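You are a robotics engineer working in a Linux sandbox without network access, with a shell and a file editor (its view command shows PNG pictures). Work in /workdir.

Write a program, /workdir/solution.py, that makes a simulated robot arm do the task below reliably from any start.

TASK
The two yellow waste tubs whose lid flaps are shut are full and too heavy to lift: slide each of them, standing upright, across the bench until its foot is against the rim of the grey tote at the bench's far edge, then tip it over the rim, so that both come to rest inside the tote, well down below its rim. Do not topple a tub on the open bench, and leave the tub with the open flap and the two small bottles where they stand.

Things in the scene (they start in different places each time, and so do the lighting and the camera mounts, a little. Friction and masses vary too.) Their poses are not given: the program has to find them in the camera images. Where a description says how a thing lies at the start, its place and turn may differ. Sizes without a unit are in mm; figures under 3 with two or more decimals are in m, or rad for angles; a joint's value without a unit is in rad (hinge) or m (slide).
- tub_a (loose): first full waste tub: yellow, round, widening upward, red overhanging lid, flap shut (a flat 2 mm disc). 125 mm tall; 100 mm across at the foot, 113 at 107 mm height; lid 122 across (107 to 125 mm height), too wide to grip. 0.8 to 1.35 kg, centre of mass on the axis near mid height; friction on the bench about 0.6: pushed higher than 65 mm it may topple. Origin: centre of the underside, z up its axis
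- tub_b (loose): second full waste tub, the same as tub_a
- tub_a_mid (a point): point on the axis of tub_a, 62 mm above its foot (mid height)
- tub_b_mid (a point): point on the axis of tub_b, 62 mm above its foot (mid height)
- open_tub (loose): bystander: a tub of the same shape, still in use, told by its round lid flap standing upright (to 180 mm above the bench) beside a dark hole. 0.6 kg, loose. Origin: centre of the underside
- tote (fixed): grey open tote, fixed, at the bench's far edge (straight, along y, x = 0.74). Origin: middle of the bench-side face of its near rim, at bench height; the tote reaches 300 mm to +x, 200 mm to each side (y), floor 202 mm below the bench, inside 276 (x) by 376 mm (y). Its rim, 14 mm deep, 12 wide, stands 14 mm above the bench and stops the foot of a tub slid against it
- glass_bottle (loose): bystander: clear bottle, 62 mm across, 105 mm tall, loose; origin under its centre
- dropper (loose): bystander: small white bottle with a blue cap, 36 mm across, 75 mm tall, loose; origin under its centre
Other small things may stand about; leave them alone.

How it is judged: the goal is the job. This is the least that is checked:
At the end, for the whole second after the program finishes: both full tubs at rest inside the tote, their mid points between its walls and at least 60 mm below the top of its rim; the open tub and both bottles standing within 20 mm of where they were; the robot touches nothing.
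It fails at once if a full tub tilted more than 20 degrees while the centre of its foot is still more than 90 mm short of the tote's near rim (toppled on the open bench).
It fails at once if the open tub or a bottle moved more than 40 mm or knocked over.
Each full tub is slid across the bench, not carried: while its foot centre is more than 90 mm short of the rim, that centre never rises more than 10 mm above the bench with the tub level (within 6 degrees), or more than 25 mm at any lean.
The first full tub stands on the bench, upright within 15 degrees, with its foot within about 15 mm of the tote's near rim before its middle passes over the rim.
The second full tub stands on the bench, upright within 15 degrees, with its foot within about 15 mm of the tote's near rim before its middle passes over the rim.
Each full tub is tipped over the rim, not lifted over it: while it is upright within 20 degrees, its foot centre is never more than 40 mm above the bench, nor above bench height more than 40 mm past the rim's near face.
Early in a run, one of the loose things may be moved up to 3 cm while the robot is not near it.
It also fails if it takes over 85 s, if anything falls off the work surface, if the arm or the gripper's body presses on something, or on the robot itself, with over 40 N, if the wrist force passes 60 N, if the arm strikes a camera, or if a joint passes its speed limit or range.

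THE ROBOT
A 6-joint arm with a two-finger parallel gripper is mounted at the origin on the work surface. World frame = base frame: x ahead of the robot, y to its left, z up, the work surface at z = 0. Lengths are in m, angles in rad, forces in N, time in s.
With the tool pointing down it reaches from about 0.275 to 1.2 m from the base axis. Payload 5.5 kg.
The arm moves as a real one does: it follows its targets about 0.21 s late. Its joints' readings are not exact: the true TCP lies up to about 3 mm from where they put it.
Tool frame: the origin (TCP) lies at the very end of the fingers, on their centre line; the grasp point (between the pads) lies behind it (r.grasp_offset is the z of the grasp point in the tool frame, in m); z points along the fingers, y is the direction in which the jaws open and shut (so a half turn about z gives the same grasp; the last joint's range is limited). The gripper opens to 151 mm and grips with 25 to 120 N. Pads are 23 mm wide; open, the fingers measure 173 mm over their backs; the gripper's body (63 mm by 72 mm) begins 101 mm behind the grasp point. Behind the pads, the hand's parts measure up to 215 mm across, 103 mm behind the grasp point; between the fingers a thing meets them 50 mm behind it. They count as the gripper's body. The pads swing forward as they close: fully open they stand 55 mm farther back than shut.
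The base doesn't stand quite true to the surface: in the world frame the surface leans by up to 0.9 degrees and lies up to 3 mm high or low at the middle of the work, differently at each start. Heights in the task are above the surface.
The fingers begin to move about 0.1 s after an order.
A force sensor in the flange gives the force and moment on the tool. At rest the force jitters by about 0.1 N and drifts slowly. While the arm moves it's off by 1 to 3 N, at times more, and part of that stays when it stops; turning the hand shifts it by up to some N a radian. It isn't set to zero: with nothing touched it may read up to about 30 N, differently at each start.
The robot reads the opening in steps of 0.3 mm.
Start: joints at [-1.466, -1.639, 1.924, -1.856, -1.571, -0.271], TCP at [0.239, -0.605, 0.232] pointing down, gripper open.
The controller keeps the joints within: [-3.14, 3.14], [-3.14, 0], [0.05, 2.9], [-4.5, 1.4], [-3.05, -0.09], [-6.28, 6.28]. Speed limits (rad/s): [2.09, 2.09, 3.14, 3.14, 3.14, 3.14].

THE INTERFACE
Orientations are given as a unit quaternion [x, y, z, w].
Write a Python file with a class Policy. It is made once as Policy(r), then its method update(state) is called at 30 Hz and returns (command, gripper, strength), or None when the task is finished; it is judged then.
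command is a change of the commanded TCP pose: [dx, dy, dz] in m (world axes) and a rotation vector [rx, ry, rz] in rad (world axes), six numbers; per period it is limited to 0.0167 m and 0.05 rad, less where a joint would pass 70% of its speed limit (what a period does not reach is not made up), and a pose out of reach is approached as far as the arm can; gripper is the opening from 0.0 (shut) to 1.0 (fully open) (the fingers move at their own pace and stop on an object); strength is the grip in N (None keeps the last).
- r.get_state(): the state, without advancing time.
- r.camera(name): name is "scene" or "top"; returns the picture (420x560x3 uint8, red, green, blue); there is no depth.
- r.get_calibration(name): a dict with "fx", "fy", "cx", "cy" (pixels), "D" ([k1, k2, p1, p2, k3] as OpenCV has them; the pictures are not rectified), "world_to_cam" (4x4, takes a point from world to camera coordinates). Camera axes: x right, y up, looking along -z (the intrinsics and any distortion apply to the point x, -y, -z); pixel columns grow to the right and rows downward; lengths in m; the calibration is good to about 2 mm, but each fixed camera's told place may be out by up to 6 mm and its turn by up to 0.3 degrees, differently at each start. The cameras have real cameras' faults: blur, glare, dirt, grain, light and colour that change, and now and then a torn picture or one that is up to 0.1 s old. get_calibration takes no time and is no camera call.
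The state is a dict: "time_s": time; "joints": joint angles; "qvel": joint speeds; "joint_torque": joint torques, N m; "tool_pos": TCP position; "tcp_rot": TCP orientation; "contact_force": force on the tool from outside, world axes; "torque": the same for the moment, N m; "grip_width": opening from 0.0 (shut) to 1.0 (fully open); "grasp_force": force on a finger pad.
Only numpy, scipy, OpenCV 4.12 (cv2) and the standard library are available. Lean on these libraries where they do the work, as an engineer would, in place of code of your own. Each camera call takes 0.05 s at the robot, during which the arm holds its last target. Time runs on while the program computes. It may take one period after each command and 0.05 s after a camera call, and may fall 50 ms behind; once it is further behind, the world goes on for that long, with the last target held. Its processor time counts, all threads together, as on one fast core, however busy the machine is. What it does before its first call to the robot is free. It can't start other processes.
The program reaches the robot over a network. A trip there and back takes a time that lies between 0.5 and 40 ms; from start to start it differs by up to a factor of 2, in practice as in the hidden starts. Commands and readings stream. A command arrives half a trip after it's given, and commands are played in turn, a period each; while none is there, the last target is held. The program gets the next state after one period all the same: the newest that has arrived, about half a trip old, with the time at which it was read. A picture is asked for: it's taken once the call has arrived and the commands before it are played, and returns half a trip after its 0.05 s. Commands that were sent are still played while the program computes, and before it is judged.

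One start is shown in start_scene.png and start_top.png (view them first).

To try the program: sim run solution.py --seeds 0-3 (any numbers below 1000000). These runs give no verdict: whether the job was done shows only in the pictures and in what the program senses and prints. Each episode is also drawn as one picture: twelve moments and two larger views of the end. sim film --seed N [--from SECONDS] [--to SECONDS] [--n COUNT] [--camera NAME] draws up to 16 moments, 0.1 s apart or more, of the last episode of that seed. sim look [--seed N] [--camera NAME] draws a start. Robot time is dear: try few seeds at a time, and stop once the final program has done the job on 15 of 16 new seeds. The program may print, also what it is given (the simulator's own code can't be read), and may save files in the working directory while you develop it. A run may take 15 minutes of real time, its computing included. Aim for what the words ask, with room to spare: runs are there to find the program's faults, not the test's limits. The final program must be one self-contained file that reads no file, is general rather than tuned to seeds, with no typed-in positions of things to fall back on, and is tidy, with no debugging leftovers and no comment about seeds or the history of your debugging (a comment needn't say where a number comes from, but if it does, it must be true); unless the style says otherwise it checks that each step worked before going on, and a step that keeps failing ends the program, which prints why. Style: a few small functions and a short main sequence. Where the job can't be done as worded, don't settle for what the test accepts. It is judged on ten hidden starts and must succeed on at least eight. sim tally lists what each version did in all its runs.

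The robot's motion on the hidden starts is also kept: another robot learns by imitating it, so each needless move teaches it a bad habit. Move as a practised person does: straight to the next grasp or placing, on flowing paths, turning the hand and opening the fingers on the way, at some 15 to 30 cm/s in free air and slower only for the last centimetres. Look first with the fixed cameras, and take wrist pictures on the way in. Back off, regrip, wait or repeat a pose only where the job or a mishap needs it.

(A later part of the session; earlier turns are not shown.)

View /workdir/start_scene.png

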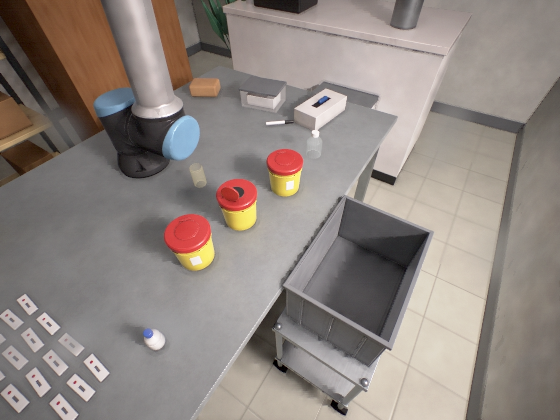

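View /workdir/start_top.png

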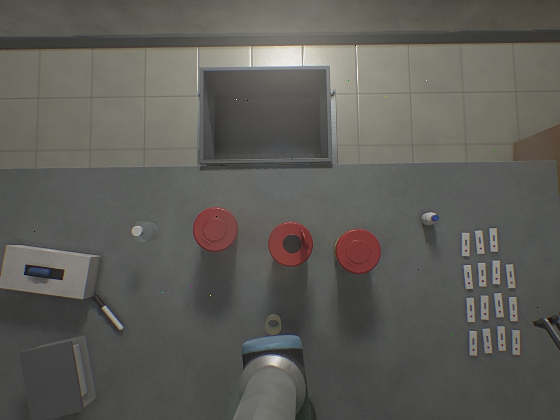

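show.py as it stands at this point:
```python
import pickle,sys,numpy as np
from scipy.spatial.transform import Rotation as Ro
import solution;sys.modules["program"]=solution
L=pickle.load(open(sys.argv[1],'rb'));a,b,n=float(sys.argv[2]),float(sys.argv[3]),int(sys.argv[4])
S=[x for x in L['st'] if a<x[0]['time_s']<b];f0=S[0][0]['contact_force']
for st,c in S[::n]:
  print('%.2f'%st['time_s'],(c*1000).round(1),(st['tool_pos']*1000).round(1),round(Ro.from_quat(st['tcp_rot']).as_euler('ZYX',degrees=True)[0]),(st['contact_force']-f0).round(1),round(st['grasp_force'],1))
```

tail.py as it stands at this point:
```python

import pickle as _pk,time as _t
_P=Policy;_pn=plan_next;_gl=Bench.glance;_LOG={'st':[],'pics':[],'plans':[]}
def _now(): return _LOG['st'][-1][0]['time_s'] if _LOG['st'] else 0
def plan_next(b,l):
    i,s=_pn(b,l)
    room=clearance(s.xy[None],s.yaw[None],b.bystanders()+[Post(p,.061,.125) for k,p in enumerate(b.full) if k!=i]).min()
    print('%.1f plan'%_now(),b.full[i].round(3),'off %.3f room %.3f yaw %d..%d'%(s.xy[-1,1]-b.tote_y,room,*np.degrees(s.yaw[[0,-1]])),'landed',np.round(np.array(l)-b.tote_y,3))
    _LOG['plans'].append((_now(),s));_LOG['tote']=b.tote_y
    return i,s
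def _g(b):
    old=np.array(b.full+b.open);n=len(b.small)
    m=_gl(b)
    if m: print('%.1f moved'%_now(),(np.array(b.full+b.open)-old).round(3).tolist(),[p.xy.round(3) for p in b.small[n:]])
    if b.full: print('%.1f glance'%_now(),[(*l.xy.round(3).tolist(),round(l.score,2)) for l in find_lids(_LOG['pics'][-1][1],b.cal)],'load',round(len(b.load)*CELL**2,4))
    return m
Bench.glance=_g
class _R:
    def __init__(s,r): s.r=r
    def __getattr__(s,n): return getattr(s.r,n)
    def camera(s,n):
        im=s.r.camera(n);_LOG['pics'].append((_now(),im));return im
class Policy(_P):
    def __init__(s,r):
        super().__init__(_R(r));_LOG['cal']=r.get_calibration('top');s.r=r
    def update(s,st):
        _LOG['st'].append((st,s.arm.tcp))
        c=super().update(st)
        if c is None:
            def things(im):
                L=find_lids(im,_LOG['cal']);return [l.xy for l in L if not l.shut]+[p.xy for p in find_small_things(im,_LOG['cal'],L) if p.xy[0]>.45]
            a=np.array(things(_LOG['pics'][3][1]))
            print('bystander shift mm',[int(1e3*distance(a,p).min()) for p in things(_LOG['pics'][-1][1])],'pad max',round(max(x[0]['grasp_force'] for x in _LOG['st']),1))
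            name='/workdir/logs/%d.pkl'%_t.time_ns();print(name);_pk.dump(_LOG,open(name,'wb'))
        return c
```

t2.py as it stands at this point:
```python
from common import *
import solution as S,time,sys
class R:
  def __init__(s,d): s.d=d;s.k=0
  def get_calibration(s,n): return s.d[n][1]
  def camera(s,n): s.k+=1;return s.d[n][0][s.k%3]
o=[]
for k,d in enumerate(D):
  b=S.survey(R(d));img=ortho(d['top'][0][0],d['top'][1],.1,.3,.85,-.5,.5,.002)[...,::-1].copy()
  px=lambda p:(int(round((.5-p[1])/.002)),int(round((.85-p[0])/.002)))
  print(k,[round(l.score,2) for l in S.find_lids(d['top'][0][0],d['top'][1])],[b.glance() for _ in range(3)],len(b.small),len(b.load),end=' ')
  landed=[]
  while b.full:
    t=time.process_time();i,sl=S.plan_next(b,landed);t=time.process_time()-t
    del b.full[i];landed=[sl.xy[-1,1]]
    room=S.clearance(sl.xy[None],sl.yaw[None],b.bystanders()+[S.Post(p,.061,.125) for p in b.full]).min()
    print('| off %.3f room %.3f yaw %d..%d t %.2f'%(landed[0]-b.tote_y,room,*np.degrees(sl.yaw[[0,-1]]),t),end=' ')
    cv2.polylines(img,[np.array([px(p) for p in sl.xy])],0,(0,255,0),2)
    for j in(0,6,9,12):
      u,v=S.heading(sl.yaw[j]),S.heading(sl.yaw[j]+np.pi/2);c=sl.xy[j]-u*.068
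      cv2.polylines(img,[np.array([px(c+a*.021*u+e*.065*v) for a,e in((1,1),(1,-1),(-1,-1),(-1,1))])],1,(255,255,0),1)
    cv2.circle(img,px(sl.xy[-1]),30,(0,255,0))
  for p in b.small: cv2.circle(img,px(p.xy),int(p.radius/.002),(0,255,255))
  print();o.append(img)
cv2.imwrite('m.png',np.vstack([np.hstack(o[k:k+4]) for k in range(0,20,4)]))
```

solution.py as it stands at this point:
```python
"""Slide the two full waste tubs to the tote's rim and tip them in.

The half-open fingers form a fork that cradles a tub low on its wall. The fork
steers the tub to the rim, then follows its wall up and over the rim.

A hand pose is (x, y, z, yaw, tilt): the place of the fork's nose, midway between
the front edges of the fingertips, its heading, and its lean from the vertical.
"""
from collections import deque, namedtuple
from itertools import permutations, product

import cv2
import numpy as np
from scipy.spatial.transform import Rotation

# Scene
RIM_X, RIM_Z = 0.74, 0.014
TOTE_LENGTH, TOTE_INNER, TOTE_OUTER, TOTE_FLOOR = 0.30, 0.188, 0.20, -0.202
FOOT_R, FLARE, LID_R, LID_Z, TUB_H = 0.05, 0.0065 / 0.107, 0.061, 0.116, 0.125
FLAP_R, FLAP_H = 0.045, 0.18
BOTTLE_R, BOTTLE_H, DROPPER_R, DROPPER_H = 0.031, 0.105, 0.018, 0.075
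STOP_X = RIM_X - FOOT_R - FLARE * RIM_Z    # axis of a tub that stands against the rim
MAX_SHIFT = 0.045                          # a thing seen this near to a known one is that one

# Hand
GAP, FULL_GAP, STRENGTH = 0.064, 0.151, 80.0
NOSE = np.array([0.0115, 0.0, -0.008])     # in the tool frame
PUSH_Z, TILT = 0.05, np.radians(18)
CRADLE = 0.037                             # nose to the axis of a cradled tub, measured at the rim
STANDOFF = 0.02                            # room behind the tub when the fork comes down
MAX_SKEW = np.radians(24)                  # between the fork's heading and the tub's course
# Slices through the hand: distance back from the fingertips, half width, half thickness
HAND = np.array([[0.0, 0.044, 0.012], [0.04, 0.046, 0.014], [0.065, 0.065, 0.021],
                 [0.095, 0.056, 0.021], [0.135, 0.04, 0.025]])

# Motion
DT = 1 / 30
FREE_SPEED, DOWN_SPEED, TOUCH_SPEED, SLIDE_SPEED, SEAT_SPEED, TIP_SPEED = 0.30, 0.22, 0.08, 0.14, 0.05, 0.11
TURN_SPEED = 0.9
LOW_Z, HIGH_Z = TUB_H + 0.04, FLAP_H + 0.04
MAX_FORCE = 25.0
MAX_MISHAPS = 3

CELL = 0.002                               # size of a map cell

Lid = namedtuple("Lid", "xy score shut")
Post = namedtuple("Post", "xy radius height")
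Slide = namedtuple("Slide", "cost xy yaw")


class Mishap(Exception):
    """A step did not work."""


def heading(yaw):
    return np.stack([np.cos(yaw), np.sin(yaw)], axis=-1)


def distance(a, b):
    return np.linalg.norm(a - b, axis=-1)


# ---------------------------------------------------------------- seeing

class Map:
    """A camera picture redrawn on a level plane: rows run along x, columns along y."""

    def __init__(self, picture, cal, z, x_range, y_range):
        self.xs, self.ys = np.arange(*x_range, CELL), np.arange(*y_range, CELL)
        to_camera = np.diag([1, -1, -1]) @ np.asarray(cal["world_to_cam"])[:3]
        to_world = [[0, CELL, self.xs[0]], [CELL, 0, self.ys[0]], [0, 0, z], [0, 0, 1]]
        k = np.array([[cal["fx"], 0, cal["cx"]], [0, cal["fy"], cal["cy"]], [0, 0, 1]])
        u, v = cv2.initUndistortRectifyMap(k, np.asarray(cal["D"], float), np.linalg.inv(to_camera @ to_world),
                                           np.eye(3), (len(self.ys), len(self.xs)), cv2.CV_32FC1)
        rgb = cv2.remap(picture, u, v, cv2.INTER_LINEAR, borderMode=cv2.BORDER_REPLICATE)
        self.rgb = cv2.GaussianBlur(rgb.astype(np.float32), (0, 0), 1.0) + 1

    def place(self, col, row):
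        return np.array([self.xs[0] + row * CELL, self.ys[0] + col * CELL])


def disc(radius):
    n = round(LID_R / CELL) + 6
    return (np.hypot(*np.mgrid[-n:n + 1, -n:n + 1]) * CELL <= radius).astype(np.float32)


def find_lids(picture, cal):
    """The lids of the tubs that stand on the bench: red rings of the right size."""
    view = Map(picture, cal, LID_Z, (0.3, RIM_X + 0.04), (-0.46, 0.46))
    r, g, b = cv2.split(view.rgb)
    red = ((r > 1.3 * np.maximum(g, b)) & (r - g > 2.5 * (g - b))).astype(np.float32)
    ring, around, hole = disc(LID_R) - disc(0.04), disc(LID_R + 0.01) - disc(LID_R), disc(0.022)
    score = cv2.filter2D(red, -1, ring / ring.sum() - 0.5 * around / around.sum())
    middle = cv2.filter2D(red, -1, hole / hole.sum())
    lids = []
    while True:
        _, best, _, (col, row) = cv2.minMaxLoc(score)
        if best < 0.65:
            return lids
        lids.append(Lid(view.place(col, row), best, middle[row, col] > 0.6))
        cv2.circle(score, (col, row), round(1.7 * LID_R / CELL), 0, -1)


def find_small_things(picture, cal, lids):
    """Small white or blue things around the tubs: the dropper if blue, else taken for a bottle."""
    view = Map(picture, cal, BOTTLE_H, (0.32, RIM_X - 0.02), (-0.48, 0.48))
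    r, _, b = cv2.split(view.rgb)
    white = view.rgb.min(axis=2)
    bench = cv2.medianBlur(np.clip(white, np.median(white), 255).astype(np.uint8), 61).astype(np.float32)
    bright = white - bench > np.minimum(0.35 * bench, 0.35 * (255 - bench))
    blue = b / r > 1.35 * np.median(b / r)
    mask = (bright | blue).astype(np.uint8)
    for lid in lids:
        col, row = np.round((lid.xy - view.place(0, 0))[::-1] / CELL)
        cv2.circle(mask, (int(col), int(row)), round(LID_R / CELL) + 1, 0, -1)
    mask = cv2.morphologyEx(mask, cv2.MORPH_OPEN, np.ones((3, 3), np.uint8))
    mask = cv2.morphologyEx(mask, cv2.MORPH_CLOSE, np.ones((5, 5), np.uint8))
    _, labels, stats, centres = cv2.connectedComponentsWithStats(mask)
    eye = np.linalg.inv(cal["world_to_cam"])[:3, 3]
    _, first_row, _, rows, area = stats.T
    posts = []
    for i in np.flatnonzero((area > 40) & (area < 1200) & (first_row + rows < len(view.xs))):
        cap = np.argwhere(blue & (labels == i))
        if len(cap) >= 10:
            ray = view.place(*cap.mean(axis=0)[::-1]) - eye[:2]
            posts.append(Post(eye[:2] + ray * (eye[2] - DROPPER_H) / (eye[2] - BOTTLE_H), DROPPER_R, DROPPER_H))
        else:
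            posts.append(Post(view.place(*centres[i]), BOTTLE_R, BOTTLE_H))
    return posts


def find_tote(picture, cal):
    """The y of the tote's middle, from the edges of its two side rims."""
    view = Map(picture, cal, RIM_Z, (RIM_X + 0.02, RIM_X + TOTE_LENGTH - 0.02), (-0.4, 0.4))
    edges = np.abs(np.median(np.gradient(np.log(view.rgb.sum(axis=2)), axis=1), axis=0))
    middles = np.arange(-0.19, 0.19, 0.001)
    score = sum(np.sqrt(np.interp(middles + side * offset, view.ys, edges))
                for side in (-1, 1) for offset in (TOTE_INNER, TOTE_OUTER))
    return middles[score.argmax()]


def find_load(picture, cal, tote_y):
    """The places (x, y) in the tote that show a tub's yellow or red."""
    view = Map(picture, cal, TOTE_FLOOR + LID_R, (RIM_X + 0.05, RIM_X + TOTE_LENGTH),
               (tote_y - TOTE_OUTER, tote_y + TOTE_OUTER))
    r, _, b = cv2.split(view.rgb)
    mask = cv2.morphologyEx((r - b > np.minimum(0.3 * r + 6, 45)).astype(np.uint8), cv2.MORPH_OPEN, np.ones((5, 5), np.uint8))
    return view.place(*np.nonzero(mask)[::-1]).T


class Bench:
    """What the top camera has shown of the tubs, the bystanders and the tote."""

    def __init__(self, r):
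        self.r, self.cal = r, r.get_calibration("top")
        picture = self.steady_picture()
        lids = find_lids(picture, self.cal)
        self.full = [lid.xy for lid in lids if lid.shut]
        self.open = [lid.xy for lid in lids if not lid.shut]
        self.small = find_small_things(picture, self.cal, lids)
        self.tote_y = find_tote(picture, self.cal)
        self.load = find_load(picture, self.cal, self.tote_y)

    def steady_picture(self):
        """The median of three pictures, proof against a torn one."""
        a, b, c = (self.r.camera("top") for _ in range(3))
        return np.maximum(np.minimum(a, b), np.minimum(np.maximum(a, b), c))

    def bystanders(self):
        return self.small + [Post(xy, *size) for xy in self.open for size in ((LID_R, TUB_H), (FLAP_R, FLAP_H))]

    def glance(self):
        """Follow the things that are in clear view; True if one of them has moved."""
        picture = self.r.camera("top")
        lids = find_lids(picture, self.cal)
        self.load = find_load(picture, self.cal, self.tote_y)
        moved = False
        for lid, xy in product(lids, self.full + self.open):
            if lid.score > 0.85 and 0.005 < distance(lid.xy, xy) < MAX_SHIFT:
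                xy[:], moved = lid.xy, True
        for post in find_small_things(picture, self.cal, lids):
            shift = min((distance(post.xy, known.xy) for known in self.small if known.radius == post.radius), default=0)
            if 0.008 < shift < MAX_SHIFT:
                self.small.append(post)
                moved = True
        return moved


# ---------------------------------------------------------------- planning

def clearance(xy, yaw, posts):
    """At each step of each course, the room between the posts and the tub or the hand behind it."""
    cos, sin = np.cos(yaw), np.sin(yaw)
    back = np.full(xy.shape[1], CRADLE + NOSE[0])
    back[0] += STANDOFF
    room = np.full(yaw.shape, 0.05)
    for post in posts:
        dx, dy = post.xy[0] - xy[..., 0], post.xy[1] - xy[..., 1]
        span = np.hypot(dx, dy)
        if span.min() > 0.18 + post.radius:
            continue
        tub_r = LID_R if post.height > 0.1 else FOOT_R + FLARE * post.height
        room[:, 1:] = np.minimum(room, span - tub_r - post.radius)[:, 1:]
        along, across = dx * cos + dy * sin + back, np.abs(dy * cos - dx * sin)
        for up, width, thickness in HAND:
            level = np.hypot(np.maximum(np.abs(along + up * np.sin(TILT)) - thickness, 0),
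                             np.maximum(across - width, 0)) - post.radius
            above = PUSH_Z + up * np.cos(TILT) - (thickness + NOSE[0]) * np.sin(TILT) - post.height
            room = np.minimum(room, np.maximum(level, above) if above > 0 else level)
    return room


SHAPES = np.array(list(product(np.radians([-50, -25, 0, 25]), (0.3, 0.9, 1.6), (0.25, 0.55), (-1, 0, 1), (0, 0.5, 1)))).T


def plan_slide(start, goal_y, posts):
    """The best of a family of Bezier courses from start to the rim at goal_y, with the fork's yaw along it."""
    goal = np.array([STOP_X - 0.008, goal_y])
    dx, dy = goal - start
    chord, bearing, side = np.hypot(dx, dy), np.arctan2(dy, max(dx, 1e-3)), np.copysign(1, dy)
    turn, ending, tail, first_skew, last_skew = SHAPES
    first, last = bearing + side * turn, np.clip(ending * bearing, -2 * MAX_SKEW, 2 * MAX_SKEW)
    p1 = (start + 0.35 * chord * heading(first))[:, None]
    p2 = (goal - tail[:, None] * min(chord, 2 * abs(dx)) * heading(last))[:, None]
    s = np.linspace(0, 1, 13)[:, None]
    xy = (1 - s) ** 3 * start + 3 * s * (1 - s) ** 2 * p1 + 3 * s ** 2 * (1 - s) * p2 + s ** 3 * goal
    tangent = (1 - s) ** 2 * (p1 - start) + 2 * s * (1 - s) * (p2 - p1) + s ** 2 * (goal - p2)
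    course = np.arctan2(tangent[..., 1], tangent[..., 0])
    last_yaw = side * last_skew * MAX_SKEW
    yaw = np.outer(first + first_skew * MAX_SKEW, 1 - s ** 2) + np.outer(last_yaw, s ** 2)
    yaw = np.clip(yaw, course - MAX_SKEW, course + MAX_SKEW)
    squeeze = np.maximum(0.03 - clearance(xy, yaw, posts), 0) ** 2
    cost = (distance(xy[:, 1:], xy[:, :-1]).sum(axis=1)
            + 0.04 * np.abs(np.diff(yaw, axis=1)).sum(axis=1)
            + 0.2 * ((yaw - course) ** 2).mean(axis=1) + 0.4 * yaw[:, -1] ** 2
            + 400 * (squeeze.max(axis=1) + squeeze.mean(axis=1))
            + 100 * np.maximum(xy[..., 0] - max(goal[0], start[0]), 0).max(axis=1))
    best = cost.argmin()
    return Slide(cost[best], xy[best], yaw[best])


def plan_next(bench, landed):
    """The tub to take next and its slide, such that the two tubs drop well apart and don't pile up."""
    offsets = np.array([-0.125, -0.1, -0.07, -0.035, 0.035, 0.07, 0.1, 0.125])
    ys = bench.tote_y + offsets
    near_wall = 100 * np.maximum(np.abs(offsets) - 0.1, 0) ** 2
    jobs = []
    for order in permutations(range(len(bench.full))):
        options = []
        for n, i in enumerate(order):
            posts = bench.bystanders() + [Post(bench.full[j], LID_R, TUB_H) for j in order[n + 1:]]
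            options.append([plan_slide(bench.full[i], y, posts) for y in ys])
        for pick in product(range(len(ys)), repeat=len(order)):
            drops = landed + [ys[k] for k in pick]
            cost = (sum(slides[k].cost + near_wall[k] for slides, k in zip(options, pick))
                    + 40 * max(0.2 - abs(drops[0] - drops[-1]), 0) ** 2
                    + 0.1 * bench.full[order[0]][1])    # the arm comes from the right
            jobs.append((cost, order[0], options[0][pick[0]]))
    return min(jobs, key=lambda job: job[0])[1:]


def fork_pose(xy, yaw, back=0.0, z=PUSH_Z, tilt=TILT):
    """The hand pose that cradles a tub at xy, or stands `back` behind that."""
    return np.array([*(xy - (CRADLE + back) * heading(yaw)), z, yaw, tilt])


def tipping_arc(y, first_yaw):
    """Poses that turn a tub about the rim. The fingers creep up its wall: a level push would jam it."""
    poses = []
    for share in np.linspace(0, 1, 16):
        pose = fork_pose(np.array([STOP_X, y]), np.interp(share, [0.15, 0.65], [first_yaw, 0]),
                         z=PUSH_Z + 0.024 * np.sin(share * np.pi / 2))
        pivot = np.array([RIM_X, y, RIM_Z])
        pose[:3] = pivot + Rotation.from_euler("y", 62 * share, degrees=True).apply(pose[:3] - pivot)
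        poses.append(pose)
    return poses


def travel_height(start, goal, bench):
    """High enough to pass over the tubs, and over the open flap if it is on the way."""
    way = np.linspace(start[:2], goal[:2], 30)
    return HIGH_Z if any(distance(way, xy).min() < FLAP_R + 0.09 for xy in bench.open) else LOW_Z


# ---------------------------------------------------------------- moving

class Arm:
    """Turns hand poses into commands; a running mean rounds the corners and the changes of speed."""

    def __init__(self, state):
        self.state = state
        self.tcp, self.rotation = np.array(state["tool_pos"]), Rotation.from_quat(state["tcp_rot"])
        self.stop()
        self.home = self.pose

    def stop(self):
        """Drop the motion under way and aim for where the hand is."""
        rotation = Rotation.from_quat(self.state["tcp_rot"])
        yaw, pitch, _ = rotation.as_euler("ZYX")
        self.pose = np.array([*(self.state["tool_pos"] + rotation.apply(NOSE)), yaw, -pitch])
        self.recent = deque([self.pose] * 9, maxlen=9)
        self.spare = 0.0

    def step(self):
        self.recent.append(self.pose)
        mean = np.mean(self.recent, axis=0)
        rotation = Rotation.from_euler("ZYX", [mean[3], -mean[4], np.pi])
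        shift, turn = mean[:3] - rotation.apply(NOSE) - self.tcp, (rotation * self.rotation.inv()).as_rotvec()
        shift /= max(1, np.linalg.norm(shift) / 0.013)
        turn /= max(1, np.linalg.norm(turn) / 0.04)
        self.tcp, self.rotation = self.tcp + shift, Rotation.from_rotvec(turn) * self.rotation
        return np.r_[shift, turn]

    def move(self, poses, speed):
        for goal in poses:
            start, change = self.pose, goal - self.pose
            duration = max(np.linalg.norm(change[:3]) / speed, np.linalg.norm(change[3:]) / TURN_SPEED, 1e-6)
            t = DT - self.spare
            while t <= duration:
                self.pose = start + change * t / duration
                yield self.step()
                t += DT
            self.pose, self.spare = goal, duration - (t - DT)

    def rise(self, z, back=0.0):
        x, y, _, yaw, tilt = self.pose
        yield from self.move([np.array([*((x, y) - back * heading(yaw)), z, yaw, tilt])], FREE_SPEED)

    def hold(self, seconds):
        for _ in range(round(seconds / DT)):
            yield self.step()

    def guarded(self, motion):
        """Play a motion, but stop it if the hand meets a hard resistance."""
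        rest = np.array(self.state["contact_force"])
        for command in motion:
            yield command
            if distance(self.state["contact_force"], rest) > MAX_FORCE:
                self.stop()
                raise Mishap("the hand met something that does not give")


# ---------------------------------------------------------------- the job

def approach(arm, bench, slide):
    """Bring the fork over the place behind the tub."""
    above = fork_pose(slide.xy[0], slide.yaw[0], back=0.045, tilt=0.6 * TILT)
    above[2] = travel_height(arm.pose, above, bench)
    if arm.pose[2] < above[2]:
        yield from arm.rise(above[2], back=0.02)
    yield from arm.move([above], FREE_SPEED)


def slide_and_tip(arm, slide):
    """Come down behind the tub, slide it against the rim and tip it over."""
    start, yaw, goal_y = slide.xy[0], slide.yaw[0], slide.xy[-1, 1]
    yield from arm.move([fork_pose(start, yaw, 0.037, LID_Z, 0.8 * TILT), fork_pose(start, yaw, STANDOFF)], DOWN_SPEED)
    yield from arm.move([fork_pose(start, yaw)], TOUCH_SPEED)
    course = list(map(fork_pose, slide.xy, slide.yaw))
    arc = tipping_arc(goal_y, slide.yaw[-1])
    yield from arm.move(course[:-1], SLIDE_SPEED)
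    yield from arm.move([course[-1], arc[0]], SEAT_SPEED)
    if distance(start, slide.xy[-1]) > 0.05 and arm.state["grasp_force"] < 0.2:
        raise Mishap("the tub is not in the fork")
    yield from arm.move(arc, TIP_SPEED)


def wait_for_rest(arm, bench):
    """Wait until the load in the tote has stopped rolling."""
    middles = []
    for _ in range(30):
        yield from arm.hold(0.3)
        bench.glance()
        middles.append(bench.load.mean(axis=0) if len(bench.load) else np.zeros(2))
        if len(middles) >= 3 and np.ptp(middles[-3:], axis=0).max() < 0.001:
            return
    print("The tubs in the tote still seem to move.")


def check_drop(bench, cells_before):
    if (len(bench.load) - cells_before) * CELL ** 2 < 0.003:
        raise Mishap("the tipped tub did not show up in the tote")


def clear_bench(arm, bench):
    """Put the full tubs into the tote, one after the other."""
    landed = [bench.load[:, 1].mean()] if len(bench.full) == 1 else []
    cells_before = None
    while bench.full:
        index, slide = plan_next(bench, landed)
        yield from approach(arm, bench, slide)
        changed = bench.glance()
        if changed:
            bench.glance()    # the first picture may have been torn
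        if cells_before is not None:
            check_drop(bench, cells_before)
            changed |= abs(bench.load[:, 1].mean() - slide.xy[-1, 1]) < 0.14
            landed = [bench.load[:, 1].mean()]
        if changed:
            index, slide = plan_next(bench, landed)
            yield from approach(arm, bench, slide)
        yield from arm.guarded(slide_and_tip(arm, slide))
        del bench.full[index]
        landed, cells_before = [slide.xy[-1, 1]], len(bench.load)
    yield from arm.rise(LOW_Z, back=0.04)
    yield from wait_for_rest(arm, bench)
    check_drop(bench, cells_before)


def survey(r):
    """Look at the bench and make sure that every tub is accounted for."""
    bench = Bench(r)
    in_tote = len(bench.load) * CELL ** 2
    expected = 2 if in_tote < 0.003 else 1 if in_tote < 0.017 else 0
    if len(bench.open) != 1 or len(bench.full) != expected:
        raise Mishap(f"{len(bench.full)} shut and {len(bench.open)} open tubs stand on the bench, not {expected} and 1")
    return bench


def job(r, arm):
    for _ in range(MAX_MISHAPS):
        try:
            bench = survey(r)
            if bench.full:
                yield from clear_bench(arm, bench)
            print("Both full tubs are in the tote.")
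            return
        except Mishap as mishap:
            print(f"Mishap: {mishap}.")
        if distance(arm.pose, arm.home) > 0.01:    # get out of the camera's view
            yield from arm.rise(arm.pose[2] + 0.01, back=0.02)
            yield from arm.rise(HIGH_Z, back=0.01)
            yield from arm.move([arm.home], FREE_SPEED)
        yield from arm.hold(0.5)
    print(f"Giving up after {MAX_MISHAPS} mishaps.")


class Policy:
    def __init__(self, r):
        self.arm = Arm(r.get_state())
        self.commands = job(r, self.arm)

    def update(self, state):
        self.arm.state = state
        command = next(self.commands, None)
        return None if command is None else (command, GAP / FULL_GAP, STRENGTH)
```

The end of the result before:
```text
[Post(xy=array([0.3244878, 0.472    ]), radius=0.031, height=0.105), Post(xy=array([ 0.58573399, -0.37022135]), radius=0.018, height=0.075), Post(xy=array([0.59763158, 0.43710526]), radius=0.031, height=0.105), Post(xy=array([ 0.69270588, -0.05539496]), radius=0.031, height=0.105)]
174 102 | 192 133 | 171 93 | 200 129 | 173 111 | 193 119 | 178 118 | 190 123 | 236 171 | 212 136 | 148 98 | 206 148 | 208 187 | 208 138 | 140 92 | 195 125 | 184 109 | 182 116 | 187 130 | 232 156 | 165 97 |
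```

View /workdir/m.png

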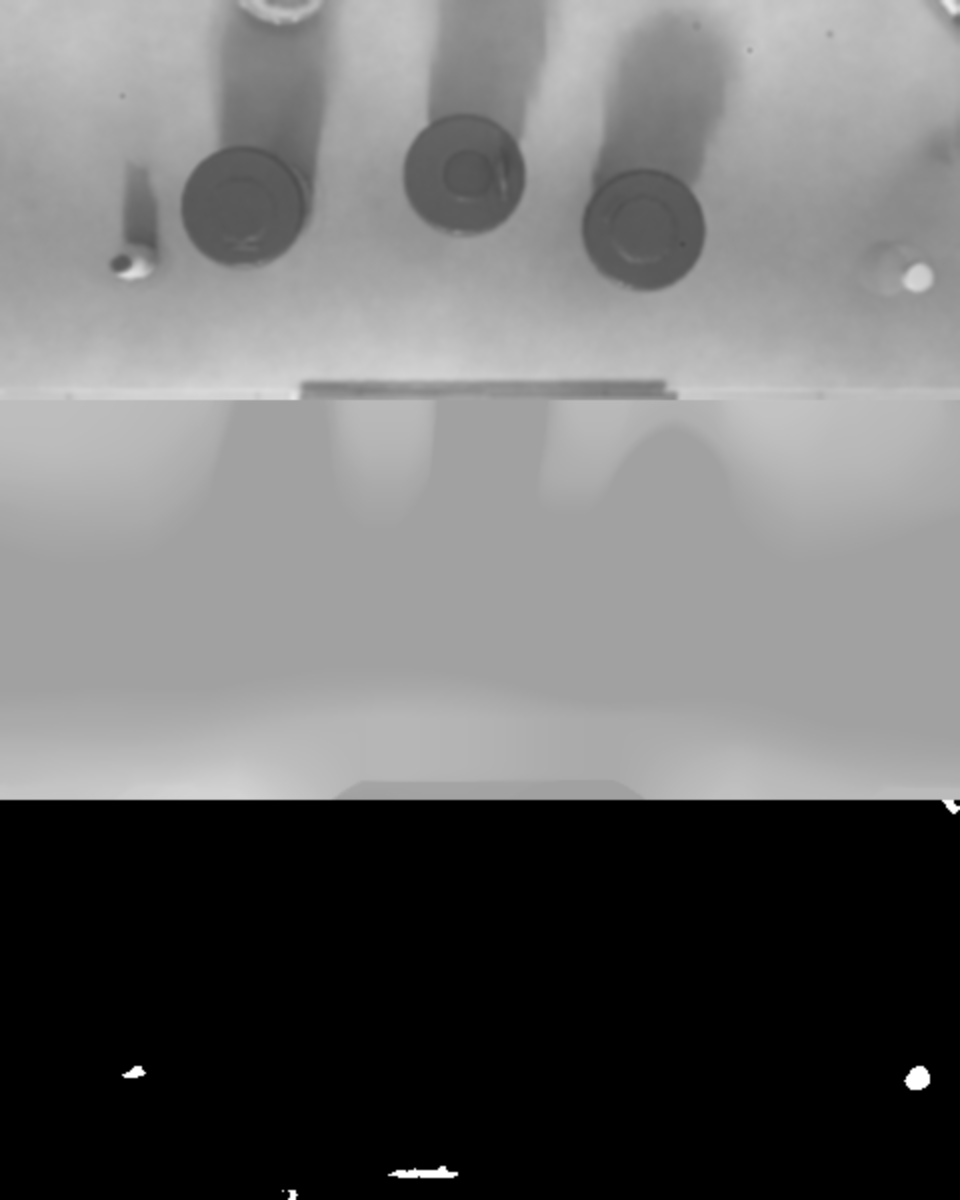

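```bash
cd /workdir; python3 - <<'E'
import re
s=open('solution.py').read()
def rep(a,b):
    global s
    assert s.count(a)==1,a
    s=s.replace(a,b)
def between(a,b,new):
    global s
    i=s.index(a);j=s.index(b,i);s=s[:i]+new+s[j:]
rep("np.minimum(0.35 * bench, 0.35 * (255 - bench))","0.32 * np.minimum(bench, 255 - bench)")
rep("""    _, first_row, _, rows, area = stats.T
""","""    _, first_row, cols, rows, area = stats.T
    compact = (area > 40) & (area < 1200) & (np.maximum(cols, rows) < 2.5 * np.minimum(cols, rows))
""")
rep("(area > 40) & (area < 1200) & (first_row","compact & (first_row")
rep("LOW_Z, HIGH_Z = TUB_H + 0.04, FLAP_H + 0.04","READY_Z, LOW_Z, HIGH_Z = TUB_H + 0.025, TUB_H + 0.05, FLAP_H + 0.04")
rep('Lid = namedtuple("Lid", "xy score shut")','Lid = namedtuple("Lid", "xy shut")')
rep("Lid(view.place(col, row), best, middle","Lid(view.place(col, row), middle")
rep("if best < 0.65:","if best < 0.7:")
rep("""        lids = find_lids(picture, self.cal)
        self.full = [lid.xy for lid in lids if lid.shut]
        self.open = [lid.xy for lid in lids if not lid.shut]
        self.small = find_small_things(picture, self.cal, lids)
""","""        self.lids = find_lids(picture, self.cal)
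        self.full = [lid.xy for lid in self.lids if lid.shut]
        self.open = [lid.xy for lid in self.lids if not lid.shut]
        self.small = find_small_things(picture, self.cal, self.lids)
""")
between("    def glance(self):","        for post in find_small",'''    def in_view(self, xy):
        return any(distance(lid.xy, xy) < MAX_SHIFT for lid in self.lids)

    def glance(self):
        """Follow the things that are in view; True if one of them has moved."""
        picture = self.r.camera("top")
        self.lids = find_lids(picture, self.cal)
        self.load = find_load(picture, self.cal, self.tote_y)
        moved = False
        for lid, xy in product(self.lids, self.full + self.open):
            if 0.005 < distance(lid.xy, xy) < MAX_SHIFT:
                xy[:], moved = lid.xy, True
''')
rep("find_small_things(picture, self.cal, lids)","find_small_things(picture, self.cal, self.lids)")
rep("""    dx, dy = goal - start
    chord, bearing, side = np.hypot(dx, dy), np.arctan2(dy, max(dx, 1e-3)), np.copysign(1, dy)
""","""    start = np.minimum(start, [goal[0] - 0.002, np.inf])
    dx, dy = goal - start
    chord, bearing, side = np.hypot(dx, dy), np.arctan2(dy, dx), np.copysign(1, dy)
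""")
rep("2 * abs(dx)","2 * dx")
rep("max(goal[0], start[0])","goal[0]")
between("def plan_next","def fork_pose",'''def plan_next(bench, hand, landed):
    """The tub to take next and its slide, such that the two tubs drop well apart and don't pile up."""
    ys = [bench.tote_y + side * offset for side in (-1, 1) for offset in (0.035, 0.07, 0.1, 0.125)]
    ys += [y for _, y in bench.full if abs(y - bench.tote_y) < 0.14]
    near_wall = [100 * max(abs(y - bench.tote_y) - 0.1, 0) ** 2 for y in ys]
    jobs = []
    for order in permutations(range(len(bench.full))):
        options = []
        for n, i in enumerate(order):
            posts = bench.bystanders() + [Post(bench.full[j], LID_R, TUB_H) for j in order[n + 1:]]
            options.append([plan_slide(bench.full[i], y, posts) for y in ys])
        way = 0.3 * distance(hand[:2], bench.full[order[0]])
        for pick in product(range(len(ys)), repeat=len(order)):
            drops = landed + [ys[k] for k in pick]
            crowding = 40 * max(0.2 - abs(drops[0] - drops[-1]), 0) ** 2
            cost = way + crowding + sum(slides[k].cost + near_wall[k] for slides, k in zip(options, pick))
            jobs.append((cost, order[0], options[0][pick[0]]))
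    return min(jobs, key=lambda job: job[0])[1:]


''')
between("def tipping_arc","def travel_height",'''def tipping_arc(y, first_yaw):
    """Poses that turn a tub about the rim.

    A low or level push would wedge the tub between fingers and rim, so the fingers
    first run up its wall, squaring up to the rim, and keep climbing as it leans.
    """
    pivot = np.array([RIM_X, y, RIM_Z])
    poses = []
    for lean in (0, 1.5, 4, 9, 15, 22, 30, 40, 50, 58):
        pose = fork_pose(np.array([STOP_X - 0.001, y]), np.interp(lean, [1.5, 15], [first_yaw, 0]),
                         z=np.interp(lean, [0, 1.5, 4, 15, 58], [PUSH_Z, 0.063, 0.073, 0.082, 0.095]))
        pose[:3] = pivot + Rotation.from_euler("y", lean, degrees=True).apply(pose[:3] - pivot)
        poses.append(pose)
    return poses


''')
between("def approach","def slide_and_tip",'''def approach(arm, bench, slide):
    """Bring the fork behind the tub, just above lid height, where the camera sees past the hand."""
    ready = fork_pose(slide.xy[0], slide.yaw[0], back=0.05, z=READY_Z, tilt=0.7 * TILT)
    if distance(arm.pose[:3], ready[:3]) > 0.06:
        above = np.r_[ready[:2], travel_height(arm.pose, ready, bench), ready[3:]]
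        if arm.pose[2] < above[2]:
            yield from arm.rise(above[2], back=0.03)
        yield from arm.move([above], FREE_SPEED)
    yield from arm.move([ready], max(distance(arm.pose[:3], ready[:3]) / 0.3, TOUCH_SPEED))


def look_again(arm, bench, tub):
    """Make sure of the tub's place before the fork comes down; True if anything has moved."""
    moved = False
    for _ in range(4):
        if bench.glance():
            moved = True
            bench.glance()    # the first picture may have been torn
        if bench.in_view(tub):
            return moved
        yield from arm.hold(0.15)
    raise Mishap("the tub is out of sight")


''')
rep("0.037, LID_Z, 0.8 * TILT","0.042, LID_Z, 0.8 * TILT")
rep("""        index, slide = plan_next(bench, landed)
        yield from approach(arm, bench, slide)
        changed = bench.glance()
        if changed:
            bench.glance()    # the first picture may have been torn
""","""        index, slide = plan_next(bench, arm.pose, landed)
        yield from approach(arm, bench, slide)
        changed = yield from look_again(arm, bench, bench.full[index])
""")
rep("plan_next(bench, landed)","plan_next(bench, arm.pose, landed)")
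open('solution.py','w').write(s)
t=open('tail.py').read()
t=t.replace("def plan_next(b,l)","def plan_next(b,h,l)").replace("_pn(b,l)","_pn(b,h,l)").replace("(*l.xy.round(3).tolist(),round(l.score,2))","l.xy.round(3).tolist()")
open('tail.py','w').write(t)
t=open('t2.py').read()
t=t.replace("S.plan_next(b,landed)","S.plan_next(b,np.array([.24,-.6]),landed)").replace("[round(l.score,2) for l in S.find_lids(d['top'][0][0],d['top'][1])],","")
open('t2.py','w').write(t)
E
python3 t2.py; cat solution.py tail.py > dev.py; sim run dev.py --seeds 1-4
```

```text
0 [False, False, False] 3 0 | off -0.035 room 0.027 yaw -38..-24 t 0.07 | off 0.125 room 0.041 yaw -53..0 t 0.02 
1 [False, False, False] 2 0 | off -0.070 room 0.028 yaw -26..-19 t 0.07 | off 0.100 room 0.050 yaw -47..0 t 0.01 
2 [False, False, False] 2 0 | off -0.125 room 0.003 yaw 39..24 t 0.07 | off 0.100 room 0.020 yaw -3..-23 t 0.02 
3 [False, False, False] 3 0 | off -0.125 room 0.025 yaw 41..0 t 0.08 | off 0.070 room 0.023 yaw 22..12 t 0.02 
4 [False, False, False] 2 0 | off -0.100 room 0.029 yaw 43..15 t 0.07 | off 0.125 room 0.020 yaw -50..-24 t 0.02 
5 [False, False, False] 3 0 | off 0.070 room 0.029 yaw 44..0 t 0.06 | off -0.100 room 0.031 yaw 28..0 t 0.01 
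6 [False, False, False] 2 0 | off -0.035 room 0.025 yaw -7..-12 t 0.07 | off 0.125 room 0.049 yaw -46..0 t 0.01 
7 [False, False, False] 2 0 | off -0.082 room 0.024 yaw 0..0 t 0.07 | off 0.100 room 0.050 yaw -6..0 t 0.01 
8 [False, False, False] 3 0 | off -0.100 room 0.050 yaw 34..0 t 0.07 | off 0.100 room 0.028 yaw 9..12 t 0.02 
9 [False, False, False] 2 0 | off -0.100 room 0.030 yaw -31..-12 t 0.07 | off 0.100 room 0.041 yaw -50..0 t 0.01 
10 [False, False, False] 2 0 | off -0.100 room 0.050 yaw -7..0 t 0.07 | off 0.100 room 0.050 yaw -17..0 t 0.01 
11 [False, False, False] 3 0 | off -0.100 room 0.030 yaw 41..13 t 0.07 | off 0.100 room 0.036 yaw -24..0 t 0.01 
12 [False, False, False] 3 0 | off -0.125 room 0.012 yaw 52..24 t 0.07 | off 0.100 room 0.038 yaw -25..0 t 0.02 
13 [False, False, False] 3 0 | off 0.035 room 0.028 yaw 24..15 t 0.07 | off -0.125 room 0.050 yaw 31..0 t 0.01 
14 [False, False, False] 3 0 | off -0.035 room 0.029 yaw -41..0 t 0.07 | off 0.125 room 0.039 yaw -54..0 t 0.01 
15 [False, False, False] 3 0 | off -0.125 room 0.028 yaw 56..0 t 0.07 | off 0.070 room 0.035 yaw 28..0 t 0.01 
16 [False, False, False] 2 0 | off -0.125 room 0.027 yaw 31..12 t 0.07 | off 0.125 room 0.030 yaw -45..-24 t 0.02 
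17 [False, False, False] 2 0 | off -0.100 room 0.026 yaw 24..15 t 0.06 | off 0.125 room 0.023 yaw -54..-12 t 0.02 
18 [False, False, False] 3 0 | off -0.100 room 0.007 yaw 79..0 t 0.07 | off 0.100 room 0.017 yaw -12..-24 t 0.02 
19 [False, False, False] 3 0 | off -0.100 room 0.032 yaw 49..12 t 0.07 | off 0.100 room 0.032 yaw -43..0 t 0.02 
seed 1: ran (15.99 s, 0.05 s of it while the program computed)
  peaks (forces smoothed over 0.04 s; joint_speed as a share of its limit): {'wrist_N': 4.72, 'joint_speed': 0.32}
  printed:
    0.0 plan [ 0.508 -0.212] off -0.125 room 0.003 yaw 39..24 landed []
    2.6 glance [[0.508, -0.212], [0.528, 0.002], [0.568, 0.304]] load 0.0
    7.0 plan [0.568 0.304] off 0.100 room 0.020 yaw -3..-23 landed [-0.125]
    9.1 glance [[0.528, 0.002], [0.568, 0.304]] load 0.0144
    9.1 plan [0.568 0.304] off 0.125 room 0.023 yaw 2..-18 landed [0.044]
    Both full tubs are in the tote.
    bystander shift mm [49, 0, 0] pad max 2.6
    /workdir/logs/1799221795862398302.pkl
seed 2: ran (15.54 s)
  peaks (forces smoothed over 0.04 s; joint_speed as a share of its limit): {'wrist_N': 6.84, 'joint_speed': 0.39}
  printed:
    0.0 plan [0.572 0.03 ] off -0.035 room 0.027 yaw -38..-24 landed []
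    3.0 moved [[0.0, 0.0], [0.01, 0.028], [0.0, 0.0]] []
    3.0 glance [[0.588, -0.182], [0.572, 0.03], [0.596, 0.258]] load 0.0
    3.0 glance [[0.588, -0.182], [0.572, 0.03], [0.596, 0.258]] load 0.0
    3.0 plan [0.572 0.03 ] off -0.035 room 0.027 yaw -38..-24 landed []
    6.6 plan [0.596 0.258] off 0.125 room 0.040 yaw -37..0 landed [-0.035]
    8.5 glance [[0.588, -0.182], [0.596, 0.258]] load 0.0141
    Both full tubs are in the tote.
    bystander shift mm [0, 0, 0] pad max 3.2
    /workdir/logs/1799221795804523017.pkl
seed 3: ran (17.12 s)
  peaks (forces smoothed over 0.04 s; joint_speed as a share of its limit): {'wrist_N': 6.09, 'joint_speed': 0.44}
  printed:
    0.0 plan [ 0.496 -0.008] off -0.070 room 0.028 yaw -26..-19 landed []
    2.7 glance [[0.496, -0.008], [0.562, -0.224], [0.514, 0.248]] load 0.0
    6.8 plan [0.514 0.248] off 0.100 room 0.050 yaw -47..0 landed [-0.07]
    8.9 moved [[-0.02, 0.002], [0.0, 0.0]] []
    8.9 glance [[0.562, -0.224], [0.494, 0.25]] load 0.0142
    8.9 glance [[0.562, -0.224], [0.494, 0.25]] load 0.0141
    8.9 plan [0.494 0.25 ] off 0.100 room 0.050 yaw -44..0 landed [-0.077]
    Both full tubs are in the tote.
    bystander shift mm [0, 0, 0] pad max 4.3
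    /workdir/logs/1799221797651763508.pkl
seed 4: ran (16.11 s)
  peaks (forces smoothed over 0.04 s; joint_speed as a share of its limit): {'wrist_N': 6.41, 'joint_speed': 0.35}
  printed:
    0.0 plan [ 0.594 -0.182] off -0.100 room 0.029 yaw 43..15 landed []
    2.7 glance [[0.594, -0.182], [0.55, 0.026], [0.536, 0.302]] load 0.0
    6.1 plan [0.536 0.302] off 0.125 room 0.020 yaw -50..-24 landed [-0.1]
    8.4 glance [[0.55, 0.026], [0.536, 0.302]] load 0.011
    Both full tubs are in the tote.
    bystander shift mm [2, 0, 0] pad max 2.5
    /workdir/logs/1799221796386464957.pkl
seed 1 drawn, picture: /workdir/pics/film_45_1.png
seed 2 drawn, picture: /workdir/pics/film_45_2.png
seed 3 drawn, picture: /workdir/pics/film_45_3.png
seed 4 drawn, picture: /workdir/pics/film_45_4.png
4 run
```

View /workdir/pics/film_45_1.png

```bash
cd /workdir; sim film --seed 1 --from 5.0 --to 9.5 --n 16;  python3 show.py logs/1799221795862398302.pkl 4.6 7.8 2; cat > ends.py <<'E'
import pickle,sys,numpy as np,cv2,solution
sys.modules['program']=solution
o=[]
for f in sys.argv[1:]:
    L=pickle.load(open(f,'rb'));o.append(cv2.resize(L['pics'][-1][1][40:300,100:460,::-1],None,fx=1.3,fy=1.3))
while len(o)%4:o.append(o[0]*0)
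cv2.imwrite('m.png',np.vstack([np.hstack(o[k:k+4]) for k in range(0,len(o),4)]))
E
python3 ends.py $(ls logs/*|tail -4)
```

View /workdir/m.png

View /workdir/pics/part_2_1.png

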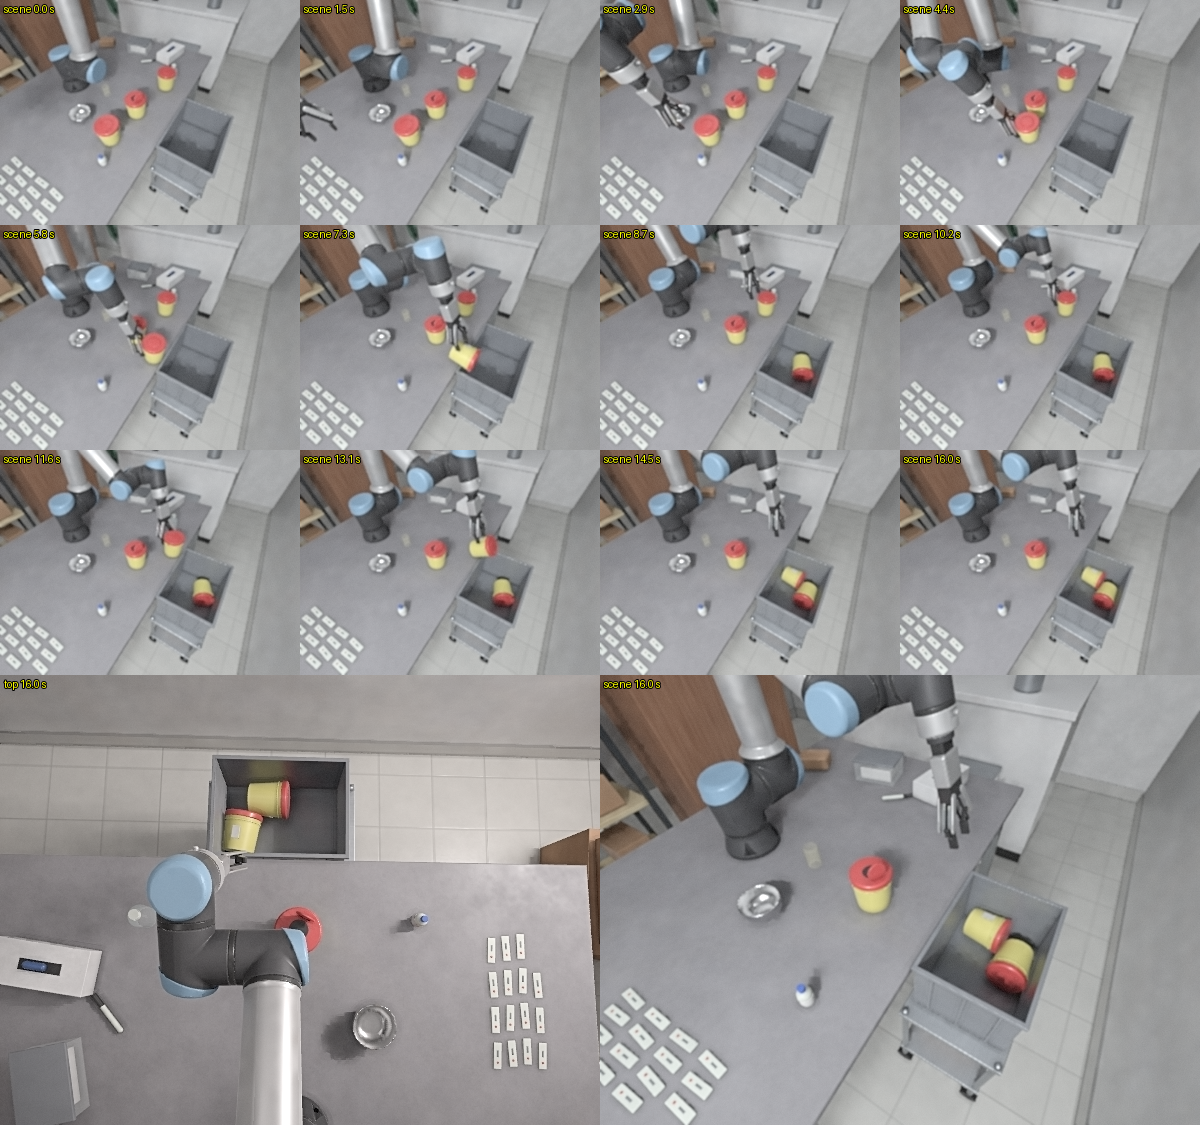

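```text
picture: /workdir/pics/part_2_1.png
4.62 [ 590.1 -143.    38.8] [ 567.7 -165.2   38.7] 34 [0. 0. 0.] 1.3
4.68 [ 596.5 -136.1   38.8] [ 574.5 -158.8   38.7] 33 [ 0.2 -0.5 -1. ] 1.3
4.75 [ 602.8 -129.2   38.8] [ 581.1 -152.2   38.6] 32 [ 0.4  0.2 -0.2] 1.3
4.82 [ 609.  -122.2   38.8] [ 587.6 -145.4   38.6] 31 [ 0.1  0.  -1.5] 1.3
4.88 [ 614.4 -116.    38.8] [ 594.  -138.6   38.6] 30 [ 0.3 -0.3 -1.4] 1.2
4.95 [ 618.9 -110.7   38.8] [ 600.3 -131.8   38.5] 29 [ 0.  -0.6 -2.1] 1.2
5.02 [ 622.5 -106.4   38.8] [ 606.1 -125.2   38.5] 29 [ 0.7 -0.1 -1. ] 1.2
5.08 [ 625.2 -103.2   38.8] [ 611.3 -119.2   38.5] 28 [ 0.3  1.1 -1.8] 1.1
5.15 [ 627.3 -100.6   38.8] [ 615.9 -113.9   38.5] 27 [ 1.1  0.3 -1.4] 1.1
5.22 [629.4 -98.   38.8] [ 619.7 -109.4   38.5] 27 [ 1.1  0.9 -2. ] 1.1
5.28 [631.5 -95.4  38.8] [ 622.8 -105.6   38.5] 26 [ 0.6 -0.1 -2.4] 1.2
5.35 [633.7 -92.8  38.8] [ 625.5 -102.3   38.5] 26 [ 0.6 -0.8 -1.9] 1.2
5.42 [635.8 -90.2  38.8] [628.  -99.3  38.5] 26 [ 0.8 -0.4 -2.5] 1.2
5.48 [638.2 -88.2  38.8] [630.3 -96.5  38.5] 25 [ 0.6  0.1 -2.1] 1.2
5.55 [640.8 -86.7  38.9] [632.5 -93.9  38.5] 25 [ 1.1 -0.1 -1.9] 1.2
5.62 [643.2 -85.8  40.3] [634.8 -91.5  38.5] 25 [ 0.1  0.5 -2.2] 1.2
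5.68 [645.3 -85.5  43.3] [637.1 -89.5  38.6] 24 [ 0.5  0.5 -2.6] 1.3
5.75 [646.9 -85.2  47.9] [639.5 -87.9  39.3] 24 [ 0.6  1.1 -2.6] 1.3
5.82 [648.1 -84.5  54. ] [641.6 -86.8  40.9] 24 [ 0.2  0.6 -3.2] 1.3
5.88 [649.  -83.3  60.7] [643.6 -86.   43.8] 24 [ 0.3  0.8 -3.1] 1.3
5.95 [650.3 -81.5  66.7] [645.3 -85.3  48. ] 23 [-0.2  0.7 -3.2] 1.3
6.02 [651.8 -79.2  72. ] [646.8 -84.4  53.1] 22 [ 0.6  1.  -2.7] 1.3
6.08 [653.8 -76.7  76.7] [648.  -83.1  58.5] 21 [-0.1  0.1 -2.9] 1.9
6.15 [656.2 -74.   80.9] [649.4 -81.4  63.8] 18 [-1.   0.8 -2.7] 1.8
6.22 [658.9 -71.5  85. ] [651.1 -79.3  68.9] 16 [-1.3  1.1 -1.1] 1.6
6.28 [662.4 -69.4  89.2] [653.  -77.1  73.6] 13 [-1.   0.5 -2. ] 1.5
6.35 [666.7 -68.   93.5] [655.3 -74.7  78.1] 10 [-1.2  0.3 -2.2] 1.3
6.42 [671.7 -67.2  97.7] [658.2 -72.4  82.6] 7 [-0.2  1.1 -0.9] 1.2
6.48 [677.5 -67.  101.8] [661.7 -70.6  86.9] 5 [ 0.1  0.3 -1.6] 1.1
6.55 [683.7 -67.  105.6] [665.8 -69.1  91.3] 3 [ 0.1  1.6 -0.2] 1.0
6.62 [690.2 -67.  109. ] [670.8 -68.2  95.6] 2 [ 0.3  0.7 -0.6] 0.9
6.68 [696.9 -67.  112. ] [676.3 -67.7  99.8] 1 [ 0.1 -0.6 -0.1] 0.8
6.75 [703.7 -67.  114.6] [682.2 -67.4 103.6] 1 [ 1.6 -0.2  0.5] 0.6
6.82 [710.7 -67.  116.7] [688.5 -67.3 107.2] 0 [ 1.3 -0.1 -1. ] 0.7
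6.88 [717.8 -67.  118.4] [695.  -67.2 110.2] 0 [ 2.4 -0.4  0.2] 0.4
6.95 [725.  -67.  119.7] [701.7 -67.2 113. ] 0 [ 1.5 -0.4  0.9] 0.3
7.02 [732.2 -67.  120.5] [708.6 -67.2 115.4] 0 [ 2.8 -1.3  0.4] 0.1
7.08 [739.2 -67.  121.2] [715.7 -67.2 117.3] 0 [ 2.8 -0.5  1. ] 0.0
7.15 [742.8 -67.  124.7] [722.8 -67.2 118.7] 0 [3.  0.5 0.6] 0.0
7.22 [742.3 -67.  131.5] [729.4 -67.1 120.1] 0 [ 3.8 -0.3 -0.2] 0.0
7.28 [737.5 -66.  141. ] [734.6 -67.1 122.4] 0 [ 4.1 -1.3 -0.7] 0.0
7.35 [728.7 -61.2 150.5] [737.3 -67.  126.5] 0 [ 3.8 -1.5 -0.5] 0.0
7.42 [717.4 -52.8 158.6] [736.9 -66.2 132.6] 0 [ 4.5 -1.5 -0.6] 0.0
7.48 [706.1 -40.7 163. ] [733.2 -63.7 140.1] 0 [ 4.8 -1.8  0.8] 0.0
7.55 [695.  -24.9 163.9] [726.7 -58.7 147.8] 0 [ 3.8 -2.9  0.8] 0.0
7.62 [683.9  -8.2 164. ] [718.2 -50.5 154.2] 0 [ 3.3 -2.4  0.6] 0.0
7.68 [672.7   8.5 164. ] [708.6 -39.3 158.5] 0 [ 3.8 -3.3  1.7] 0.0
7.75 [661.6  25.1 164. ] [698.3 -25.7 161.1] 0 [ 3.2 -2.8  2.1] 0.0
```

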